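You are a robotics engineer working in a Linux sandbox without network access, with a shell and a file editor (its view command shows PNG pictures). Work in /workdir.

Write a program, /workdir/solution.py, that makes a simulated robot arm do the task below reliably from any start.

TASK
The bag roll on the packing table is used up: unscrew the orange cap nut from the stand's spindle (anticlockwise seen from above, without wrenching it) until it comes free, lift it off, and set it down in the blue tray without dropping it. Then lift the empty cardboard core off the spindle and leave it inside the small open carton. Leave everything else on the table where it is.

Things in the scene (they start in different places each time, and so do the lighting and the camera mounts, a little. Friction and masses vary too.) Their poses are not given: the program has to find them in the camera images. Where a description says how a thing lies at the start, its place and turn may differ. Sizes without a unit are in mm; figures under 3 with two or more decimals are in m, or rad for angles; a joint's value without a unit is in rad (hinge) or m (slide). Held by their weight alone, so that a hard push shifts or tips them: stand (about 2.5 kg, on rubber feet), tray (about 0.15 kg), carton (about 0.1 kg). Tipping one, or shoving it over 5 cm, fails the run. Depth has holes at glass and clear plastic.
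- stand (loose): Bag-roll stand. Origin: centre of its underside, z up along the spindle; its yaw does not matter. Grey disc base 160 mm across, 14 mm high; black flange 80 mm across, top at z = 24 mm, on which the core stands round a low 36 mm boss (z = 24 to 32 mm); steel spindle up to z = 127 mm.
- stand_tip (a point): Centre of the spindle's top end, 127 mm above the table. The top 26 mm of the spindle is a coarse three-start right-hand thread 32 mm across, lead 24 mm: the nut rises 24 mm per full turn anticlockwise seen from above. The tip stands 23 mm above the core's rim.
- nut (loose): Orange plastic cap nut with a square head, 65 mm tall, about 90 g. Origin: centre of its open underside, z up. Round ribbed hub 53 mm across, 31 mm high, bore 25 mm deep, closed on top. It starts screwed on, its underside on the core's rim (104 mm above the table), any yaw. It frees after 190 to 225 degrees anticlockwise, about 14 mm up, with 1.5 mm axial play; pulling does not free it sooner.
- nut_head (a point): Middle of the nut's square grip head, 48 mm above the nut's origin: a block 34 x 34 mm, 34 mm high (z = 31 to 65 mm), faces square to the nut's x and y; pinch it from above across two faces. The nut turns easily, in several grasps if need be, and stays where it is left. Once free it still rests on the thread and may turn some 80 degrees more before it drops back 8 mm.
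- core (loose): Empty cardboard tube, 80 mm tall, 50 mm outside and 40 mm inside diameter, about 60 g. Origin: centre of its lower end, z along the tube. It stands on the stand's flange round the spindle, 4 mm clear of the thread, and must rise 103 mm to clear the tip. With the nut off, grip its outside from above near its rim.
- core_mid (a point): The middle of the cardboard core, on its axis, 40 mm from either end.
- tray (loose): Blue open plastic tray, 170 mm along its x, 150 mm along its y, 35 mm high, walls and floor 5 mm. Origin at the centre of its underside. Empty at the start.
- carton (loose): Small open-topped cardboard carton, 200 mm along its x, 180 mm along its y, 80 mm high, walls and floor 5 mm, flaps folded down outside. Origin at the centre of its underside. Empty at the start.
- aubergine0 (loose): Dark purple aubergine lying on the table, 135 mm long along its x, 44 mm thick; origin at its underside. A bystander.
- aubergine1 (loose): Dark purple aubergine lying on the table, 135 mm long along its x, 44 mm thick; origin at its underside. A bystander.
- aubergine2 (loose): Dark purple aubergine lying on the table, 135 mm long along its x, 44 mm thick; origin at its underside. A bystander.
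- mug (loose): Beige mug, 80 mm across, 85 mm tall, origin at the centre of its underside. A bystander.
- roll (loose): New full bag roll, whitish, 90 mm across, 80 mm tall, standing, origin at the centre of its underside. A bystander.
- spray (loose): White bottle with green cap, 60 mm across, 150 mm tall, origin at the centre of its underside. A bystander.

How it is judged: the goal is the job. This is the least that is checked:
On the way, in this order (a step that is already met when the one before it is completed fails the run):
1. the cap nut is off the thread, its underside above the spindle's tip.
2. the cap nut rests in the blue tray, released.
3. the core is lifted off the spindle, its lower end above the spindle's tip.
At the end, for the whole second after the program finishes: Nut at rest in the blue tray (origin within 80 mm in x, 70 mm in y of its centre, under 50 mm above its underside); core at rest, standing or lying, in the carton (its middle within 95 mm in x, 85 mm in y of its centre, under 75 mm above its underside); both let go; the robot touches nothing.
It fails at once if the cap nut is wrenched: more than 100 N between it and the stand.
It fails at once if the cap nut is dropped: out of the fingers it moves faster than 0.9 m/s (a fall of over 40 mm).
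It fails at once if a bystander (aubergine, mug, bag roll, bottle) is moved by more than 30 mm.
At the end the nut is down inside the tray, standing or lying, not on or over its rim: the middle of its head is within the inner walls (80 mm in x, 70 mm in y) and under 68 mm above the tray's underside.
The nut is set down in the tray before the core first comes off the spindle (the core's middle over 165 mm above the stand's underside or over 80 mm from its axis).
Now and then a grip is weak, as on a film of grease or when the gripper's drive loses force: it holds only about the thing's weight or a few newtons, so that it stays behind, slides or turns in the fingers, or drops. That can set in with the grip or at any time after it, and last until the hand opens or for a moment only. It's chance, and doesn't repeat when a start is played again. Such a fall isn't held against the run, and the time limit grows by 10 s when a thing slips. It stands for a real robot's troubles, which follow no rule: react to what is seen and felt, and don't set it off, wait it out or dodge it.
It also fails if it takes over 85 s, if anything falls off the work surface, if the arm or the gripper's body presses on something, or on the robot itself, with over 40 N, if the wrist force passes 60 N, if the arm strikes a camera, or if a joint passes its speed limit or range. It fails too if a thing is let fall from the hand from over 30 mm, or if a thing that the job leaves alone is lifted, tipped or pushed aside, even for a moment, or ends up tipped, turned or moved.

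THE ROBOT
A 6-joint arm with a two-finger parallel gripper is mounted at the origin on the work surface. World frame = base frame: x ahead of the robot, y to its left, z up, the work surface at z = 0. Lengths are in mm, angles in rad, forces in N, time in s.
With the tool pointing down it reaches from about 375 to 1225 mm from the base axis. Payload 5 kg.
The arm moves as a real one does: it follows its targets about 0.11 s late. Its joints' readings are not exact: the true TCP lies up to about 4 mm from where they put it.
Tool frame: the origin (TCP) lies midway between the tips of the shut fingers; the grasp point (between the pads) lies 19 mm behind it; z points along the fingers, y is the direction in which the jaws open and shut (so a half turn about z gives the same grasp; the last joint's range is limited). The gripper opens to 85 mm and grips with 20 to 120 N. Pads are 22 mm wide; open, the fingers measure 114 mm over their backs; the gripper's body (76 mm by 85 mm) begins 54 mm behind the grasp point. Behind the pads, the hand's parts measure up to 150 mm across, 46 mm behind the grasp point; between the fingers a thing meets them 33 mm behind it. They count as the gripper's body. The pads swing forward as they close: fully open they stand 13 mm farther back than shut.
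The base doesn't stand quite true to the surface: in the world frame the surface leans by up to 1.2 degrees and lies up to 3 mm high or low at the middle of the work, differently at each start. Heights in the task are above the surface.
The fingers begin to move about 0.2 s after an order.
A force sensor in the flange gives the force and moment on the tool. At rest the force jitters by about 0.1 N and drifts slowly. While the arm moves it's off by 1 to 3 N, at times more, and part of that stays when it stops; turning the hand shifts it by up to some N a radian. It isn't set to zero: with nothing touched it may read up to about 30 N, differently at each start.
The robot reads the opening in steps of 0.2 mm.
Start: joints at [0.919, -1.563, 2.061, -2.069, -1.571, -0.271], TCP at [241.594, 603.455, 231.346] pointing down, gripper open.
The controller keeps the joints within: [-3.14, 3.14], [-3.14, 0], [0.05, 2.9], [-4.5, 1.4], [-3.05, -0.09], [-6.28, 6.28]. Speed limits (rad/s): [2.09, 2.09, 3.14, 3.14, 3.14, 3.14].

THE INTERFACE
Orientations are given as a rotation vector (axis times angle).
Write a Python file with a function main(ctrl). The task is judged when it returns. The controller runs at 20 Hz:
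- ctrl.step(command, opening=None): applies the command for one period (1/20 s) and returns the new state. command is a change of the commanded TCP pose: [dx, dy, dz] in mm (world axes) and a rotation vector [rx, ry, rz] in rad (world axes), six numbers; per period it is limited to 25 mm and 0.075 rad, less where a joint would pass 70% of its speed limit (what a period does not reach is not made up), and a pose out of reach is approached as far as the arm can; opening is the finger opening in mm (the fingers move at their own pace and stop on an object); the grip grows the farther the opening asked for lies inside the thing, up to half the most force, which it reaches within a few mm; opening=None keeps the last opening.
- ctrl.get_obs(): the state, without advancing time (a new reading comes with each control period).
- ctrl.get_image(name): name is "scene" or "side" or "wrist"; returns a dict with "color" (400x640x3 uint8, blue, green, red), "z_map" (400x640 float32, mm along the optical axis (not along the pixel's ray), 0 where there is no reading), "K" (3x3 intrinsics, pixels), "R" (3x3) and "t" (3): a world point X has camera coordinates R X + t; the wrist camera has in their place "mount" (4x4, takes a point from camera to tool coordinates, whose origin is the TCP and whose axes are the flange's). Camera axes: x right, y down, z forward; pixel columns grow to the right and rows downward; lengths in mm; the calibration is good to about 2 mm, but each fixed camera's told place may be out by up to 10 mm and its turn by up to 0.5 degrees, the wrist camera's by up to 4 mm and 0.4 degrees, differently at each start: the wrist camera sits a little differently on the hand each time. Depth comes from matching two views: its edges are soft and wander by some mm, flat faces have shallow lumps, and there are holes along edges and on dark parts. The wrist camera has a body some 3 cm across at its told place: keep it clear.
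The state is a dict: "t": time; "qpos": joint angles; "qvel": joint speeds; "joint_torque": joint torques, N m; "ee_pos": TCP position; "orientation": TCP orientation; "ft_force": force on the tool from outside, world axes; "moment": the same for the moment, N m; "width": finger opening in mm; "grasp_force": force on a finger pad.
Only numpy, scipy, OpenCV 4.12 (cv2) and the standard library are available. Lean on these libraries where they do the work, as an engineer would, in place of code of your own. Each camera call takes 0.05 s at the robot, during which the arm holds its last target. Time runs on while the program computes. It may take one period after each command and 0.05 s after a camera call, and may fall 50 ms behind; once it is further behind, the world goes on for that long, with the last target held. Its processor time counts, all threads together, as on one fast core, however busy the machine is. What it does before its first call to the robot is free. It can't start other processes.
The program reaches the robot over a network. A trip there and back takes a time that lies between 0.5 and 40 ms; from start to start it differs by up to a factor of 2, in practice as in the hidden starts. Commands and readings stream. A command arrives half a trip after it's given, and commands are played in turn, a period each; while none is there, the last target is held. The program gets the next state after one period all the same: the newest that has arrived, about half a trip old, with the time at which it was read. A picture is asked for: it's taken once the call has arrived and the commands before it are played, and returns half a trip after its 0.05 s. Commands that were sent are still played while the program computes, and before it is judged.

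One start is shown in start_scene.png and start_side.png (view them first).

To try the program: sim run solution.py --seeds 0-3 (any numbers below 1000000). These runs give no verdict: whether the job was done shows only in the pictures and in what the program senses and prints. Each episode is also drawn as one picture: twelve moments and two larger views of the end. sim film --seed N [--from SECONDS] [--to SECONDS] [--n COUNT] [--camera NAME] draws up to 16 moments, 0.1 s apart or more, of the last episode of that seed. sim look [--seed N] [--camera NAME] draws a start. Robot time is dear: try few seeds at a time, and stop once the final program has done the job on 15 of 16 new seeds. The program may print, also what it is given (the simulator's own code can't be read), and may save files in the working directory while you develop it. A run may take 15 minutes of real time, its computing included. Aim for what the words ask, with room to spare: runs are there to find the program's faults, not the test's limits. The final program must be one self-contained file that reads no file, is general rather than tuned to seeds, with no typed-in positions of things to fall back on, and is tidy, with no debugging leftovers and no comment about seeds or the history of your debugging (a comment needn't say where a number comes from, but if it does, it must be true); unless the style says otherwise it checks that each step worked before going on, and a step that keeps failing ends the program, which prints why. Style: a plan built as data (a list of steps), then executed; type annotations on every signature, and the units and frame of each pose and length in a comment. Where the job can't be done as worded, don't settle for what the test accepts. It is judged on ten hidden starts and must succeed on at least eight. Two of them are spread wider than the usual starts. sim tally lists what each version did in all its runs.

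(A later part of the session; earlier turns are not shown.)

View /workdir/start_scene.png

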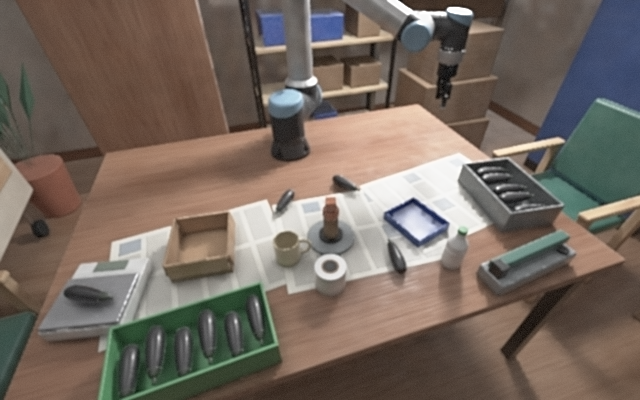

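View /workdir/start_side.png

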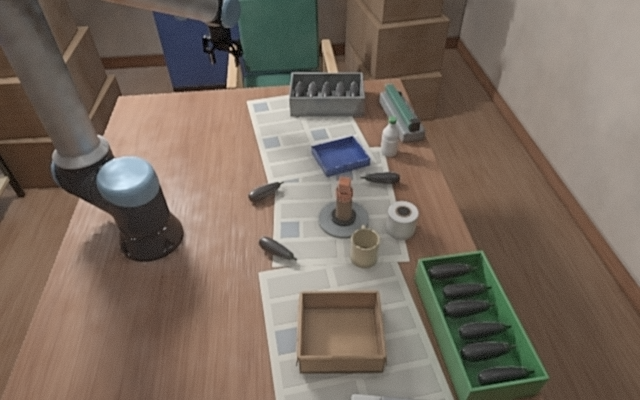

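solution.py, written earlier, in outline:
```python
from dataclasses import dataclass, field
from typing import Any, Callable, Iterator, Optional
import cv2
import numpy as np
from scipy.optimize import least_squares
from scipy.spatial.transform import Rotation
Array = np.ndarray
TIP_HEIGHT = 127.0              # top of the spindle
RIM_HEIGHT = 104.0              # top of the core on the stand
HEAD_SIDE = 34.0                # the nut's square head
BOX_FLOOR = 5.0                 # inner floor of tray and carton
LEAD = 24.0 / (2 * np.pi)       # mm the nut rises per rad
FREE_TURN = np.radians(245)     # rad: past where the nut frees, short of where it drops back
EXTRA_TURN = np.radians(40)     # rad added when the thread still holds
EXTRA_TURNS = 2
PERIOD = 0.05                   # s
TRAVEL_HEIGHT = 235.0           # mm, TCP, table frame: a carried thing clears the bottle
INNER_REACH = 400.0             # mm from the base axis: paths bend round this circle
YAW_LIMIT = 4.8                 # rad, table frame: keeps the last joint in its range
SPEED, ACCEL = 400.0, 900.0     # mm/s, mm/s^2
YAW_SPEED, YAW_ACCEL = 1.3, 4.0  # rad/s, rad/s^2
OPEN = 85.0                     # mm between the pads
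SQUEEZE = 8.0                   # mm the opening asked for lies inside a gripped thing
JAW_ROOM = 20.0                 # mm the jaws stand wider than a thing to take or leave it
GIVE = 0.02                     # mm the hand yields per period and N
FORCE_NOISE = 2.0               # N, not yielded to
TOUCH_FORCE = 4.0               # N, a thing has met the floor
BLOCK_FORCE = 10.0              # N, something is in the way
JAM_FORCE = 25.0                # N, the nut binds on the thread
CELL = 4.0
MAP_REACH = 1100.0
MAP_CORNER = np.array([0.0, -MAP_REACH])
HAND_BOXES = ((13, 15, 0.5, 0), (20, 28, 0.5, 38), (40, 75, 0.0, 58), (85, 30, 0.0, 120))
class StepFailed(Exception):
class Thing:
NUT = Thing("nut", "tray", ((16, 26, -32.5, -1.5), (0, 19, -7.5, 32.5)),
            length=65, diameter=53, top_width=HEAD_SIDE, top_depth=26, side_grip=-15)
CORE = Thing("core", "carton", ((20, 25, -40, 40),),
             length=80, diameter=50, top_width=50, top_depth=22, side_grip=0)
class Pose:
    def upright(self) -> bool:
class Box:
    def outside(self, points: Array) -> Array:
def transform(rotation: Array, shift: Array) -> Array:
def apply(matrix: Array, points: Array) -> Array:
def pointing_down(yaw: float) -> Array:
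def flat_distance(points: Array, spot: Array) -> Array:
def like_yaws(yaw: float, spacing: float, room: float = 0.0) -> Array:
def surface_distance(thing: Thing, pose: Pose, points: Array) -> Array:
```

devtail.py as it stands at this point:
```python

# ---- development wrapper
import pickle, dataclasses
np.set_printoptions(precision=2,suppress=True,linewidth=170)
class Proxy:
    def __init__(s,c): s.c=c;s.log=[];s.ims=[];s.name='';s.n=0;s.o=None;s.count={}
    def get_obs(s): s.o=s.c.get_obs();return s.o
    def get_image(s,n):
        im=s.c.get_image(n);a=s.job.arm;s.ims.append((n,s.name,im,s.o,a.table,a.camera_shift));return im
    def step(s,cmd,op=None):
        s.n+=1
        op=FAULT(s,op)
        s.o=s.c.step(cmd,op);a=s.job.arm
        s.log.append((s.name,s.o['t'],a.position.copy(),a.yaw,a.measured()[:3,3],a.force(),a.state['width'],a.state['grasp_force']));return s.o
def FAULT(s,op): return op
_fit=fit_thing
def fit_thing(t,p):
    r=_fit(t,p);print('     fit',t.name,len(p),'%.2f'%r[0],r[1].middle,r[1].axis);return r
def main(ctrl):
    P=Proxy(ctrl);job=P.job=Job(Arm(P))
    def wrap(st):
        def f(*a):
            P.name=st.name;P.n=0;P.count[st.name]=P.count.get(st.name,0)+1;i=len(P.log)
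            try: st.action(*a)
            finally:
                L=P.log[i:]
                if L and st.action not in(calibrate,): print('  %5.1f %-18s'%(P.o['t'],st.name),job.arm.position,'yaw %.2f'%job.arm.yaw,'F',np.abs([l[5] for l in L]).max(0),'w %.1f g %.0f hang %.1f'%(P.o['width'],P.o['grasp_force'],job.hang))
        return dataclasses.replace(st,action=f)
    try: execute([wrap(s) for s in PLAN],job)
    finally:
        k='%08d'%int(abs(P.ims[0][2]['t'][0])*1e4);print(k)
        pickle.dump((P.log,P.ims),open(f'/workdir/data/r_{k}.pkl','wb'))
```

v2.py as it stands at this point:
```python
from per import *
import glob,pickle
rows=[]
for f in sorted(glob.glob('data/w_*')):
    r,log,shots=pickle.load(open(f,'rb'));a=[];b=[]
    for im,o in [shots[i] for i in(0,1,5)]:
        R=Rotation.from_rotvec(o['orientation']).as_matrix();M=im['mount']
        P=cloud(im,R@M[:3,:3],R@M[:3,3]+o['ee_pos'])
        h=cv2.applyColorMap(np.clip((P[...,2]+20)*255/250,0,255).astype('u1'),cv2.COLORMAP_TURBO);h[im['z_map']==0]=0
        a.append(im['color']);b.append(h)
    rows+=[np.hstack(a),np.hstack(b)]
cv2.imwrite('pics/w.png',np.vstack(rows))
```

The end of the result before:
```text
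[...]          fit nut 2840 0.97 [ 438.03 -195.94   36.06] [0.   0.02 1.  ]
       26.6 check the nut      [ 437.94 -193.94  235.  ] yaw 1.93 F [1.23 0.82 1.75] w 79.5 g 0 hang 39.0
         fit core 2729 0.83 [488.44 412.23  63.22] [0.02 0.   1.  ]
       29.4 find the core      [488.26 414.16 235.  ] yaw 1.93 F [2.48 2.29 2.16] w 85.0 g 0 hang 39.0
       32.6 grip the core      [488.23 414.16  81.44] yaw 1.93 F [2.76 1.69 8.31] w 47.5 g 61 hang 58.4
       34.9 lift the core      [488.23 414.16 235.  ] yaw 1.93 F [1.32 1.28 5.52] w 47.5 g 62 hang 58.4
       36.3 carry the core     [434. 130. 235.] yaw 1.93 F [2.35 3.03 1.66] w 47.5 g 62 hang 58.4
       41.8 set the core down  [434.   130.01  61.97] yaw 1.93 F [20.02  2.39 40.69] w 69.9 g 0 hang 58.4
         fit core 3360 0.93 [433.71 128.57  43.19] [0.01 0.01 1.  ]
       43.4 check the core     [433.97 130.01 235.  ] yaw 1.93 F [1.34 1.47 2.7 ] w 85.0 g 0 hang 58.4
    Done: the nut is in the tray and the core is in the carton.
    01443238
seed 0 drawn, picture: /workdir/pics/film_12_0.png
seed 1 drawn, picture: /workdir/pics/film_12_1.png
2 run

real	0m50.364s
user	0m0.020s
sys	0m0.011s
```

```bash
cd /workdir; cat > lg.py <<'E'
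import pickle,sys,numpy as np
np.set_printoptions(precision=2,suppress=True,linewidth=170)
L,I=pickle.load(open(f'data/r_{sys.argv[1]}.pkl','rb'))
for r in sys.argv[2:]:
    a,b,*s=map(float,r.split(':'))
    for l in [l for l in L if a<=l[1]<=b][::int(s[0]) if s else 1]:print(l[0][:8],'%.2f'%l[1],l[2],'%.2f z %.2f'%(l[3],l[4][2]),l[5],'%.1f %.0f'%l[6:])
    print()
E
cat > wi.py <<'E'
import pickle,sys,numpy as np,cv2
A=[]
for k in sys.argv[1:]:
    L,I=pickle.load(open(f'data/r_{k}.pkl','rb'))
    for n,name,im,o,*_ in I[4:]:
        c=im['color'].copy();cv2.putText(c,'%s %.1f'%(name,o['t']),(5,20),0,.6,(0,0,255),2);A.append(c)
A=A[:12]
while len(A)%3:A.append(A[0]*0)
cv2.imwrite('pics/w.png',np.vstack([np.hstack(A[i:i+3]) for i in range(0,len(A),3)]))
E
python3 lg.py 01443238 9.3:10.2 23.7:24.9 31.9:33 40.7:41.8; python3 wi.py 01192562
```

View /workdir/pics/w.png

View /workdir/pics/film_12_1.png

```text
grip the 9.34 [488.26 414.16 152.87] -2.34 z 157.74 [-0.1   1.27  0.22] 53.9 0
grip the 9.39 [488.26 414.16 150.7 ] -2.34 z 155.56 [-0.44 -0.12  0.42] 53.9 0
grip the 9.44 [488.26 414.16 148.53] -2.34 z 153.39 [-0.51  0.01 -0.38] 53.9 0
grip the 9.49 [488.26 414.16 146.35] -2.34 z 151.21 [-0.17 -0.14  0.62] 53.9 0
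grip the 9.54 [488.26 414.16 144.18] -2.34 z 149.04 [ 0.03  0.26 -0.31] 53.9 0
grip the 9.59 [488.26 414.16 142.  ] -2.34 z 146.87 [-0.21  0.66  0.35] 53.9 0
grip the 9.64 [488.26 414.16 142.  ] -2.34 z 144.72 [-0.1   0.67  0.32] 53.9 0
grip the 9.69 [488.26 414.16 142.  ] -2.34 z 143.09 [-0.2  -0.17 -0.37] 53.9 0
grip the 9.74 [488.26 414.16 142.  ] -2.34 z 142.33 [0.49 0.3  0.25] 53.9 0
grip the 9.79 [488.26 414.16 142.  ] -2.34 z 142.07 [0.11 0.21 0.82] 53.9 0
grip the 9.84 [488.26 414.16 142.  ] -2.34 z 142.01 [-0.16  0.14  0.53] 49.3 0
grip the 9.89 [488.26 414.16 142.  ] -2.34 z 141.99 [-0.24  0.24  0.52] 42.0 0
grip the 9.94 [488.26 414.16 142.  ] -2.34 z 142.00 [-0.82  0.13  2.04] 34.6 1
grip the 9.99 [488.26 414.16 142.01] -2.34 z 142.23 [-2.31  0.31  3.4 ] 33.1 59
grip the 10.04 [488.25 414.16 142.03] -2.34 z 142.21 [-1.97  0.06  3.65] 33.1 59
unscrew  10.09 [488.25 414.16 142.07] -2.34 z 142.21 [-1.54 -0.07  3.47] 33.1 59
unscrew  10.14 [488.25 414.16 142.13] -2.33 z 142.22 [-1.36  0.2   3.01] 33.1 59
unscrew  10.19 [488.25 414.16 142.22] -2.32 z 142.22 [-0.69 -0.42  2.38] 33.1 59

set the  23.74 [ 438.   -194.     47.13] 1.93 z 47.95 [ 0.82  0.51 -0.29] 33.1 60
set the  23.79 [ 438.   -194.     46.73] 1.93 z 47.55 [ 0.38  0.22 -0.19] 33.1 60
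set the  23.84 [ 438.   -194.     46.34] 1.93 z 47.16 [0.6  0.2  0.03] 33.1 60
set the  23.89 [ 438.   -194.     45.94] 1.93 z 46.76 [ 0.76 -0.12  0.04] 33.1 60
set the  23.94 [ 438.   -194.     45.54] 1.93 z 46.36 [ 0.72  0.22 -0.13] 33.1 60
set the  23.99 [ 438.   -194.     45.14] 1.93 z 45.96 [ 1.    0.47 -0.36] 33.1 60
set the  24.04 [ 438.   -194.     44.75] 1.93 z 45.57 [ 0.61  1.01 -0.25] 33.1 60
set the  24.09 [ 438.   -194.     44.35] 1.93 z 45.17 [ 0.53  0.56 -0.32] 33.1 60
set the  24.14 [ 438.   -194.     43.95] 1.93 z 44.77 [ 0.2   0.25 -0.49] 33.1 60
set the  24.19 [ 438.   -194.     43.55] 1.93 z 44.37 [-0.01  0.55 -0.24] 33.1 60
set the  24.24 [ 438.   -194.     43.16] 1.93 z 43.98 [0.17 0.38 0.37] 33.1 60
set the  24.29 [ 438.   -194.     42.76] 1.93 z 43.58 [0.23 0.26 0.2 ] 33.1 60
set the  24.34 [ 438.   -194.     42.36] 1.93 z 43.18 [0.31 0.35 0.22] 33.1 60
set the  24.39 [ 438.   -194.     41.96] 1.93 z 42.78 [0.3  0.04 0.09] 33.1 60
set the  24.44 [ 438.   -194.     41.57] 1.93 z 42.44 [-2.31  3.52 11.82] 33.1 61
set the  24.49 [ 438.   -194.     42.44] 1.93 z 42.33 [-9.21 10.93 31.27] 33.1 64
set the  24.54 [ 438.   -194.     42.44] 1.93 z 42.40 [-6.99  8.49 21.19] 33.1 62
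set the  24.59 [ 438.   -194.     42.44] 1.93 z 42.48 [-3.34  4.17 10.18] 33.1 61
set the  24.64 [ 438.   -194.     42.44] 1.93 z 42.50 [-2.07  2.92  6.82] 33.1 61
set the  24.69 [ 438.   -194.     42.44] 1.93 z 42.51 [-1.64  2.75  6.14] 33.1 61
set the  24.74 [ 438.   -194.     42.44] 1.93 z 42.47 [0.31 0.71 1.02] 37.7 0
set the  24.79 [ 438.   -194.     42.44] 1.93 z 42.46 [0.48 0.66 1.19] 45.1 0
set the  24.84 [ 438.   -194.     42.44] 1.93 z 42.45 [0.29 0.73 1.22] 52.4 0
set the  24.89 [ 438.   -194.     42.44] 1.93 z 42.45 [0.17 0.59 1.3 ] 53.9 0

grip the 31.94 [488.26 414.16  92.08] 1.93 z 96.94 [ 0.7   0.89 -0.38] 69.9 0
grip the 31.99 [488.26 414.16  89.91] 1.93 z 94.77 [ 0.26  1.16 -0.2 ] 69.9 0
grip the 32.04 [488.26 414.16  87.73] 1.93 z 92.59 [0.24 0.38 0.13] 69.9 0
grip the 32.09 [488.26 414.16  85.56] 1.93 z 90.42 [0.72 0.2  0.2 ] 69.9 0
grip the 32.14 [488.26 414.16  83.39] 1.93 z 88.25 [ 0.03  0.43 -0.38] 69.9 0
grip the 32.19 [488.26 414.16  81.21] 1.93 z 86.07 [ 0.4   0.43 -0.45] 69.9 0
grip the 32.24 [488.26 414.16  81.21] 1.93 z 83.93 [ 0.07  0.38 -0.15] 69.9 0
grip the 32.29 [488.26 414.16  81.21] 1.93 z 82.30 [ 0.42 -0.21 -0.19] 69.9 0
grip the 32.34 [488.26 414.16  81.21] 1.93 z 81.54 [0.57 0.11 0.21] 69.9 0
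grip the 32.39 [488.26 414.16  81.21] 1.93 z 81.28 [0.42 0.55 0.25] 69.9 0
grip the 32.44 [488.26 414.16  81.21] 1.93 z 81.22 [0.55 0.51 0.12] 65.3 0
grip the 32.49 [488.26 414.16  81.21] 1.93 z 81.20 [0.25 0.43 0.36] 58.2 0
grip the 32.54 [488.26 414.16  81.21] 1.93 z 81.20 [0.19 0.72 0.42] 50.8 0
grip the 32.59 [488.26 414.16  81.21] 1.93 z 81.57 [-2.76 -1.08  8.31] 47.5 61
grip the 32.64 [488.24 414.16  81.34] 1.93 z 81.55 [-2.4  -0.86  6.98] 47.5 61
lift the 32.69 [488.23 414.16  81.44] 1.93 z 81.57 [-1.32 -0.31  5.52] 47.5 61
lift the 32.74 [488.23 414.16  83.18] 1.93 z 81.63 [0.02 0.15 2.18] 47.5 61
lift the 32.79 [488.23 414.16  86.67] 1.93 z 82.01 [ 0.06  0.04 -0.92] 47.5 62
lift the 32.84 [488.23 414.16  90.16] 1.93 z 83.50 [ 0.06  0.75 -1.4 ] 47.5 62
lift the 32.89 [488.23 414.16  93.65] 1.93 z 86.15 [ 0.38  0.37 -0.82] 47.5 62
lift the 32.94 [488.23 414.16  97.14] 1.93 z 89.36 [ 0.48  0.74 -0.57] 47.5 62
lift the 32.99 [488.23 414.16 100.63] 1.93 z 92.78 [ 0.45  0.96 -0.1 ] 47.5 62

set the  40.74 [434.   130.01  65.75] 1.93 z 66.61 [-0.24  0.11  0.32] 47.5 62
set the  40.79 [434.   130.01  65.35] 1.93 z 66.21 [-0.06  0.2   0.13] 47.5 62
set the  40.84 [434.   130.01  64.95] 1.93 z 65.81 [ 0.14  0.62 -0.  ] 47.5 62
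set the  40.89 [434.   130.01  64.55] 1.93 z 65.42 [-0.01  0.57  0.2 ] 47.5 62
set the  40.94 [434.   130.01  64.16] 1.93 z 65.02 [0.11 0.63 0.08] 47.5 62
set the  40.99 [434.   130.01  63.76] 1.93 z 64.62 [0.07 0.16 0.67] 47.5 62
set the  41.04 [434.   130.01  63.36] 1.93 z 64.22 [0.35 0.12 0.4 ] 47.5 62
set the  41.09 [434.   130.01  62.96] 1.93 z 63.83 [0.25 0.32 0.47] 47.5 62
set the  41.14 [434.   130.01  62.57] 1.93 z 63.43 [0.29 0.35 0.31] 47.5 62
set the  41.19 [434.   130.01  62.17] 1.93 z 63.03 [0.01 0.13 0.57] 47.5 62
set the  41.24 [434.   130.01  61.77] 1.93 z 62.63 [0.22 0.04 0.28] 47.5 62
set the  41.29 [434.   130.01  61.37] 1.93 z 62.23 [-0.07  0.09  0.23] 47.5 62
set the  41.34 [434.   130.01  60.98] 1.93 z 61.97 [-10.37  -0.17  23.34] 47.5 64
set the  41.39 [434.   130.01  61.97] 1.93 z 61.88 [-20.02  -0.51  40.69] 47.5 66
set the  41.44 [434.   130.01  61.97] 1.93 z 61.97 [-15.14  -0.24  27.13] 47.5 65
set the  41.49 [434.   130.01  61.97] 1.93 z 62.06 [-8.06 -0.2  14.06] 47.5 63
set the  41.54 [434.   130.01  61.97] 1.93 z 62.08 [-5.88  0.15  9.87] 47.5 63
set the  41.59 [434.   130.01  61.97] 1.93 z 62.09 [-5.13  0.04  8.96] 47.5 63
set the  41.64 [434.   130.01  61.97] 1.93 z 62.04 [-0.6   0.21  1.12] 52.2 0
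set the  41.69 [434.   130.01  61.97] 1.93 z 62.00 [-0.64  0.29  0.94] 59.3 0
set the  41.74 [434.   130.01  61.97] 1.93 z 61.98 [-0.78  0.21  1.03] 66.6 0
set the  41.79 [434.   130.01  61.97] 1.93 z 61.98 [-0.61 -0.02  1.05] 69.9 0
```

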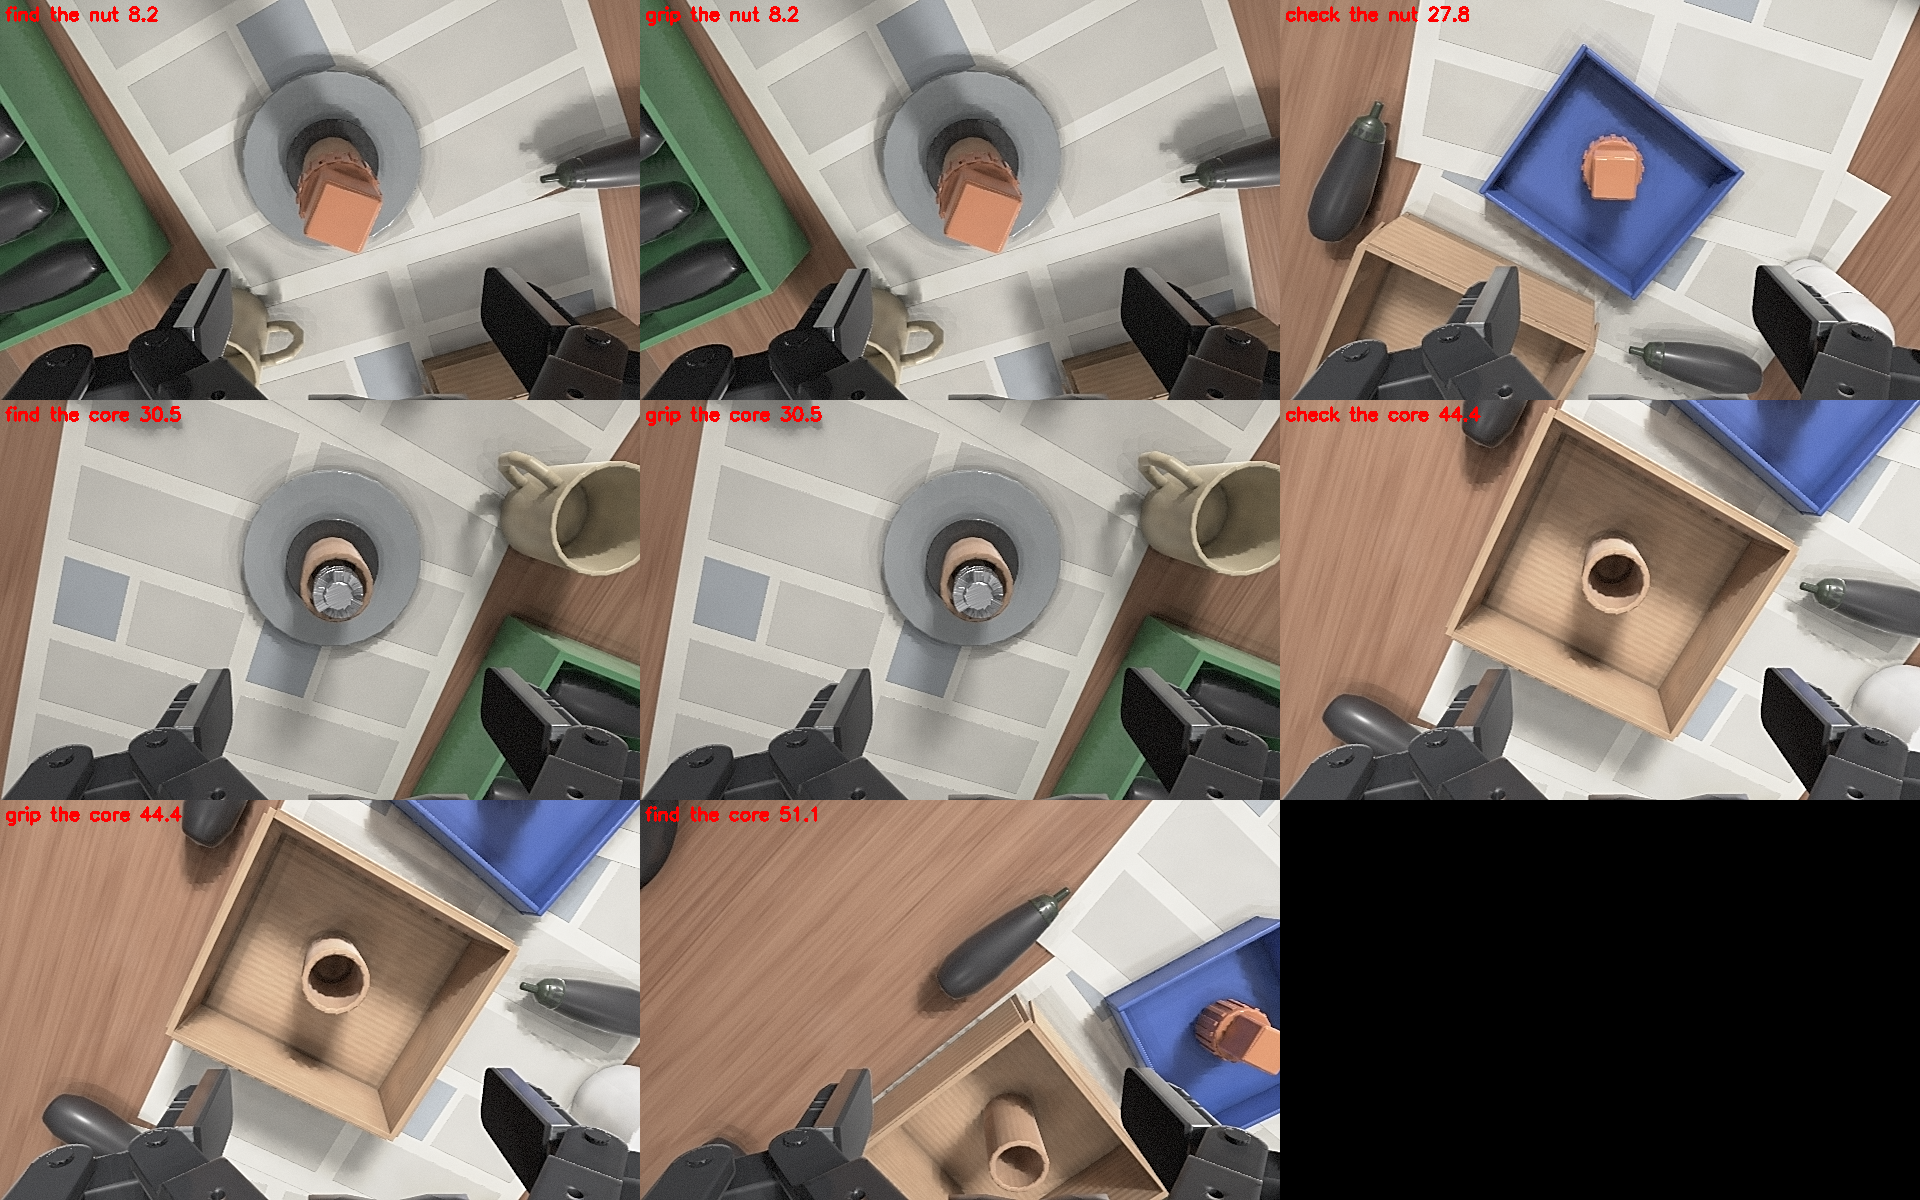

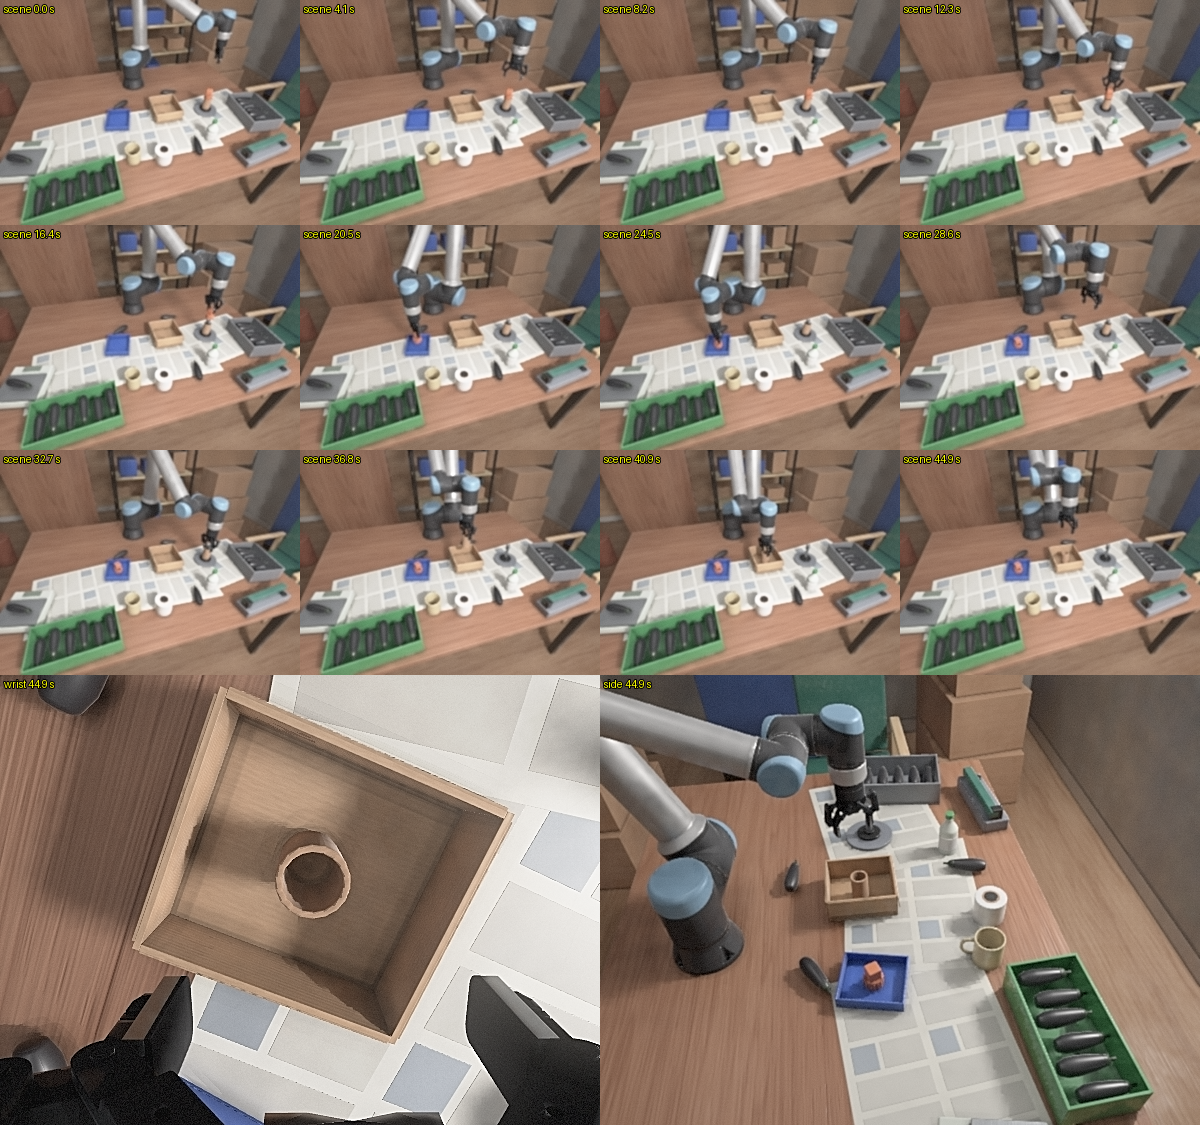

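```bash
cd /workdir; cat > v4.py <<'E'
from solution import *
import pickle,glob
def rep(tag,v):
    n,l=cv2.connectedComponents(cv2.erode(cv2.morphologyEx(v.between(28,190).astype('u1'),cv2.MORPH_CLOSE,np.ones((3,3))),np.ones((5,5))))
    for k in range(1,n):
        m=(l==k)&v.valid
        if m.sum()>900:
            p=v.points[m];h=v.hsv[m]
            print(tag,p[:,:2].mean(0).round(),'top %.0f'%np.percentile(p[:,2],97),np.round(cv2.minAreaRect(p[:,:2].astype('f4'))[1]),*[np.percentile(h[:,i],[5,50,95]).astype(int) for i in range(3)])
for f in glob.glob('data/r_*'):
    L,I=pickle.load(open(f,'rb'))
    for n,name,im,o,T,s in I[2:]:
        if n=='wrist' and name[:4]!='grip':
            rep(f[9:13]+name,make_view(im,np.linalg.inv(T)@transform(Rotation.from_rotvec(o['orientation']).as_matrix(),o['ee_pos'])@transform(np.eye(3),s)@im['mount']))
for f in glob.glob('data/w_*'):
    im,o=pickle.load(open(f,'rb'))[2][4];rep('w',make_view(im,transform(Rotation.from_rotvec(o['orientation']).as_matrix(),o['ee_pos'])@im['mount']))
E
python3 v4.py
```

```text
4432measure the spindle [488. 423.] top 173 [53. 56.] [ 7  8 11] [ 61 114 122] [ 83 195 215]
4432measure the spindle [483. 221.] top 82 [ 67. 174.] [13 14 14] [69 78 91] [112 131 173]
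4432measure the spindle [712. 309.] top 67 [52. 18.] [11 14 17] [16 21 26] [115 124 134]
4432measure the spindle [489. 406.] top 173 [58. 57.] [ 7  8 11] [ 67 112 121] [ 83 174 205]
4432measure the spindle [538. 589.] top 86 [ 17. 178.] [10 15 30] [5 6 9] [80 87 94]
4432find the nut [709. 309.] top 74 [54. 19.] [12 14 19] [17 21 29] [113 124 140]
4432find the nut [486. 406.] top 169 [55. 50.] [ 7  8 11] [ 73 113 122] [ 88 185 210]
4432find the nut [537. 590.] top 88 [ 11. 186.] [10 15 30] [4 6 9] [80 87 95]
4432check the nut [ 294. -154.] top 43 [36. 98.] [  0 165 170] [ 3  7 43] [ 51  83 178]
4432check the nut [ 436. -191.] top 70 [46. 38.] [3 7 8] [ 82 111 116] [116 208 217]
4432check the nut [ 703. -163.] top 59 [20. 77.] [17 18 19] [46 56 61] [121 134 153]
4432find the core [624. 577.] top 88 [ 30. 119.] [ 15  20 120] [ 5  9 11] [101 109 139]
4432find the core [486. 418.] top 127 [51. 52.] [  6  12 120] [ 2 27 75] [ 60 125 217]
4432find the core [246. 258.] top 37 [15. 85.] [ 20 150 165] [ 3  7 29] [ 59  80 124]
4432find the core [355. 223.] top 80 [59. 27.] [13 14 14] [ 71  83 103] [ 86 129 181]
4432find the core [495. 222.] top 78 [53. 84.] [14 14 14] [72 81 92] [118 132 149]
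4432check the core [444. 117.] top 80 [186. 205.] [12 13 14] [63 80 97] [ 92 137 206]
4432check the core [435. 128.] top 84 [47. 48.] [11 12 13] [ 66  95 118] [ 74 105 190]
1925measure the spindle [ 772. -333.] top 93 [272.  74.] [53 59 65] [11 56 76] [ 38 106 138]
1925measure the spindle [ 589. -262.] top 174 [63. 71.] [ 9 10 15] [  7 111 128] [ 62 182 200]
1925measure the spindle [ 364. -180.] top 50 [ 37. 104.] [  0  15 150] [ 0  5 39] [ 38  68 121]
1925measure the spindle [ 786. -322.] top 95 [269. 129.] [  0  61 150] [ 3 61 85] [ 36 111 148]
1925measure the spindle [ 583. -280.] top 174 [67. 65.] [ 9 10 15] [  7 117 132] [ 44 139 212]
1925measure the spindle [ 373. -184.] top 45 [36. 70.] [  0  10 150] [ 0  5 36] [ 41  72 149]
1925measure the spindle [ 698. -153.] top 90 [67. 53.] [18 19 20] [44 57 72] [104 130 213]
1925measure the spindle [531. -39.] top 84 [19. 76.] [14 14 15] [ 81  91 100] [ 90 103 115]
1925find the nut [ 789. -328.] top 90 [285. 139.] [  0  61 150] [ 3 60 85] [ 39 113 150]
1925find the nut [ 585. -279.] top 169 [57. 54.] [ 9 10 12] [ 78 118 135] [100 152 212]
1925find the nut [ 374. -183.] top 39 [32. 58.] [  0  10 150] [ 0  4 26] [ 41  76 160]
1925find the nut [ 821. -336.] top 74 [52. 39.] [  0  90 150] [ 0  4 75] [32 67 95]
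1925find the nut [ 702. -157.] top 83 [66. 64.] [18 19 20] [48 58 77] [106 125 196]
1925find the nut [533. -40.] top 76 [11. 70.] [14 14 15] [84 91 99] [ 93 105 115]
1925check the nut [347. 174.] top 45 [113.  34.] [  0 120 165] [ 3  8 32] [52 68 90]
1925check the nut [543. 280.] top 71 [46. 39.] [ 9 10 11] [ 97 121 131] [178 219 234]
1925check the nut [419. 133.] top 82 [166.  76.] [12 14 15] [ 71  80 113] [ 85 198 216]
1925check the nut [756. 265.] top 103 [33. 11.] [15 18 23] [2 5 8] [227 235 240]
1925check the nut [561. 138.] top 81 [ 57. 117.] [13 14 14] [71 78 91] [134 190 202]
1925check the nut [708. 138.] top 44 [112.  39.] [  0 135 150] [ 2  3 15] [ 63  78 126]
1925find the core [ 737. -154.] top 82 [104.  78.] [18 19 20] [48 62 86] [ 92 119 204]
1925find the core [ 584. -267.] top 127 [48. 51.] [  0  13 120] [ 2 21 99] [ 45 149 209]
1925find the core [ 800. -268.] top 88 [119.  51.] [  0  61 150] [ 0 47 80] [ 27  90 163]
1925find the core [ 774. -378.] top 88 [72. 65.] [ 30  60 120] [ 3 59 72] [ 51 111 140]
1925check the core [344. 132.] top 43 [43. 29.] [  0  11 165] [ 3  8 34] [53 68 89]
1925check the core [494.  46.] top 81 [190. 205.] [12 15 16] [ 67  79 113] [ 97 212 232]
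1925check the core [480.  64.] top 85 [46. 47.] [11 13 16] [ 52  74 128] [ 73 217 239]
1925check the core [697. 128.] top 42 [90. 33.] [  0 135 150] [ 0  3 16] [ 65  89 119]
1925check the core [758.  57.] top 78 [54. 15.] [12 17 20] [ 2  6 13] [185 218 237]
1925check the core [ 331. -162.] top 45 [29. 73.] [  0 135 165] [ 2  3 12] [ 67  94 151]
1925find the core [339. 169.] top 44 [112.  34.] [  0 135 170] [ 3  6 26] [ 61  77 110]
1925find the core [407.  69.] top 80 [184. 144.] [13 14 16] [58 84 98] [139 193 229]
1925find the core [534. 271.] top 70 [38. 46.] [ 0  9 11] [ 87 119 135] [104 186 231]
1925find the core [476.  67.] top 85 [45. 55.] [11 13 13] [ 73  88 139] [ 60 165 217]
1925find the core [581. 116.] top 78 [40. 80.] [12 13 14] [ 76 109 135] [ 69  91 183]
w [304. 143.] top 45 [117.  37.] [  0  10 150] [ 0  6 44] [33 48 68]
w [405. 236.] top 174 [68. 66.] [ 6  8 15] [  8 122 141] [ 55 131 200]
w [614. 581.] top 99 [ 61. 250.] [ 10  18 113] [ 4 11 40] [ 62  75 130]
w [433. 227.] top 48 [52. 32.] [  0  39 165] [ 3 11 35] [ 49  76 120]
w [553. 417.] top 179 [75. 74.] [ 8 10 15] [  8 116 132] [ 55 189 222]
```

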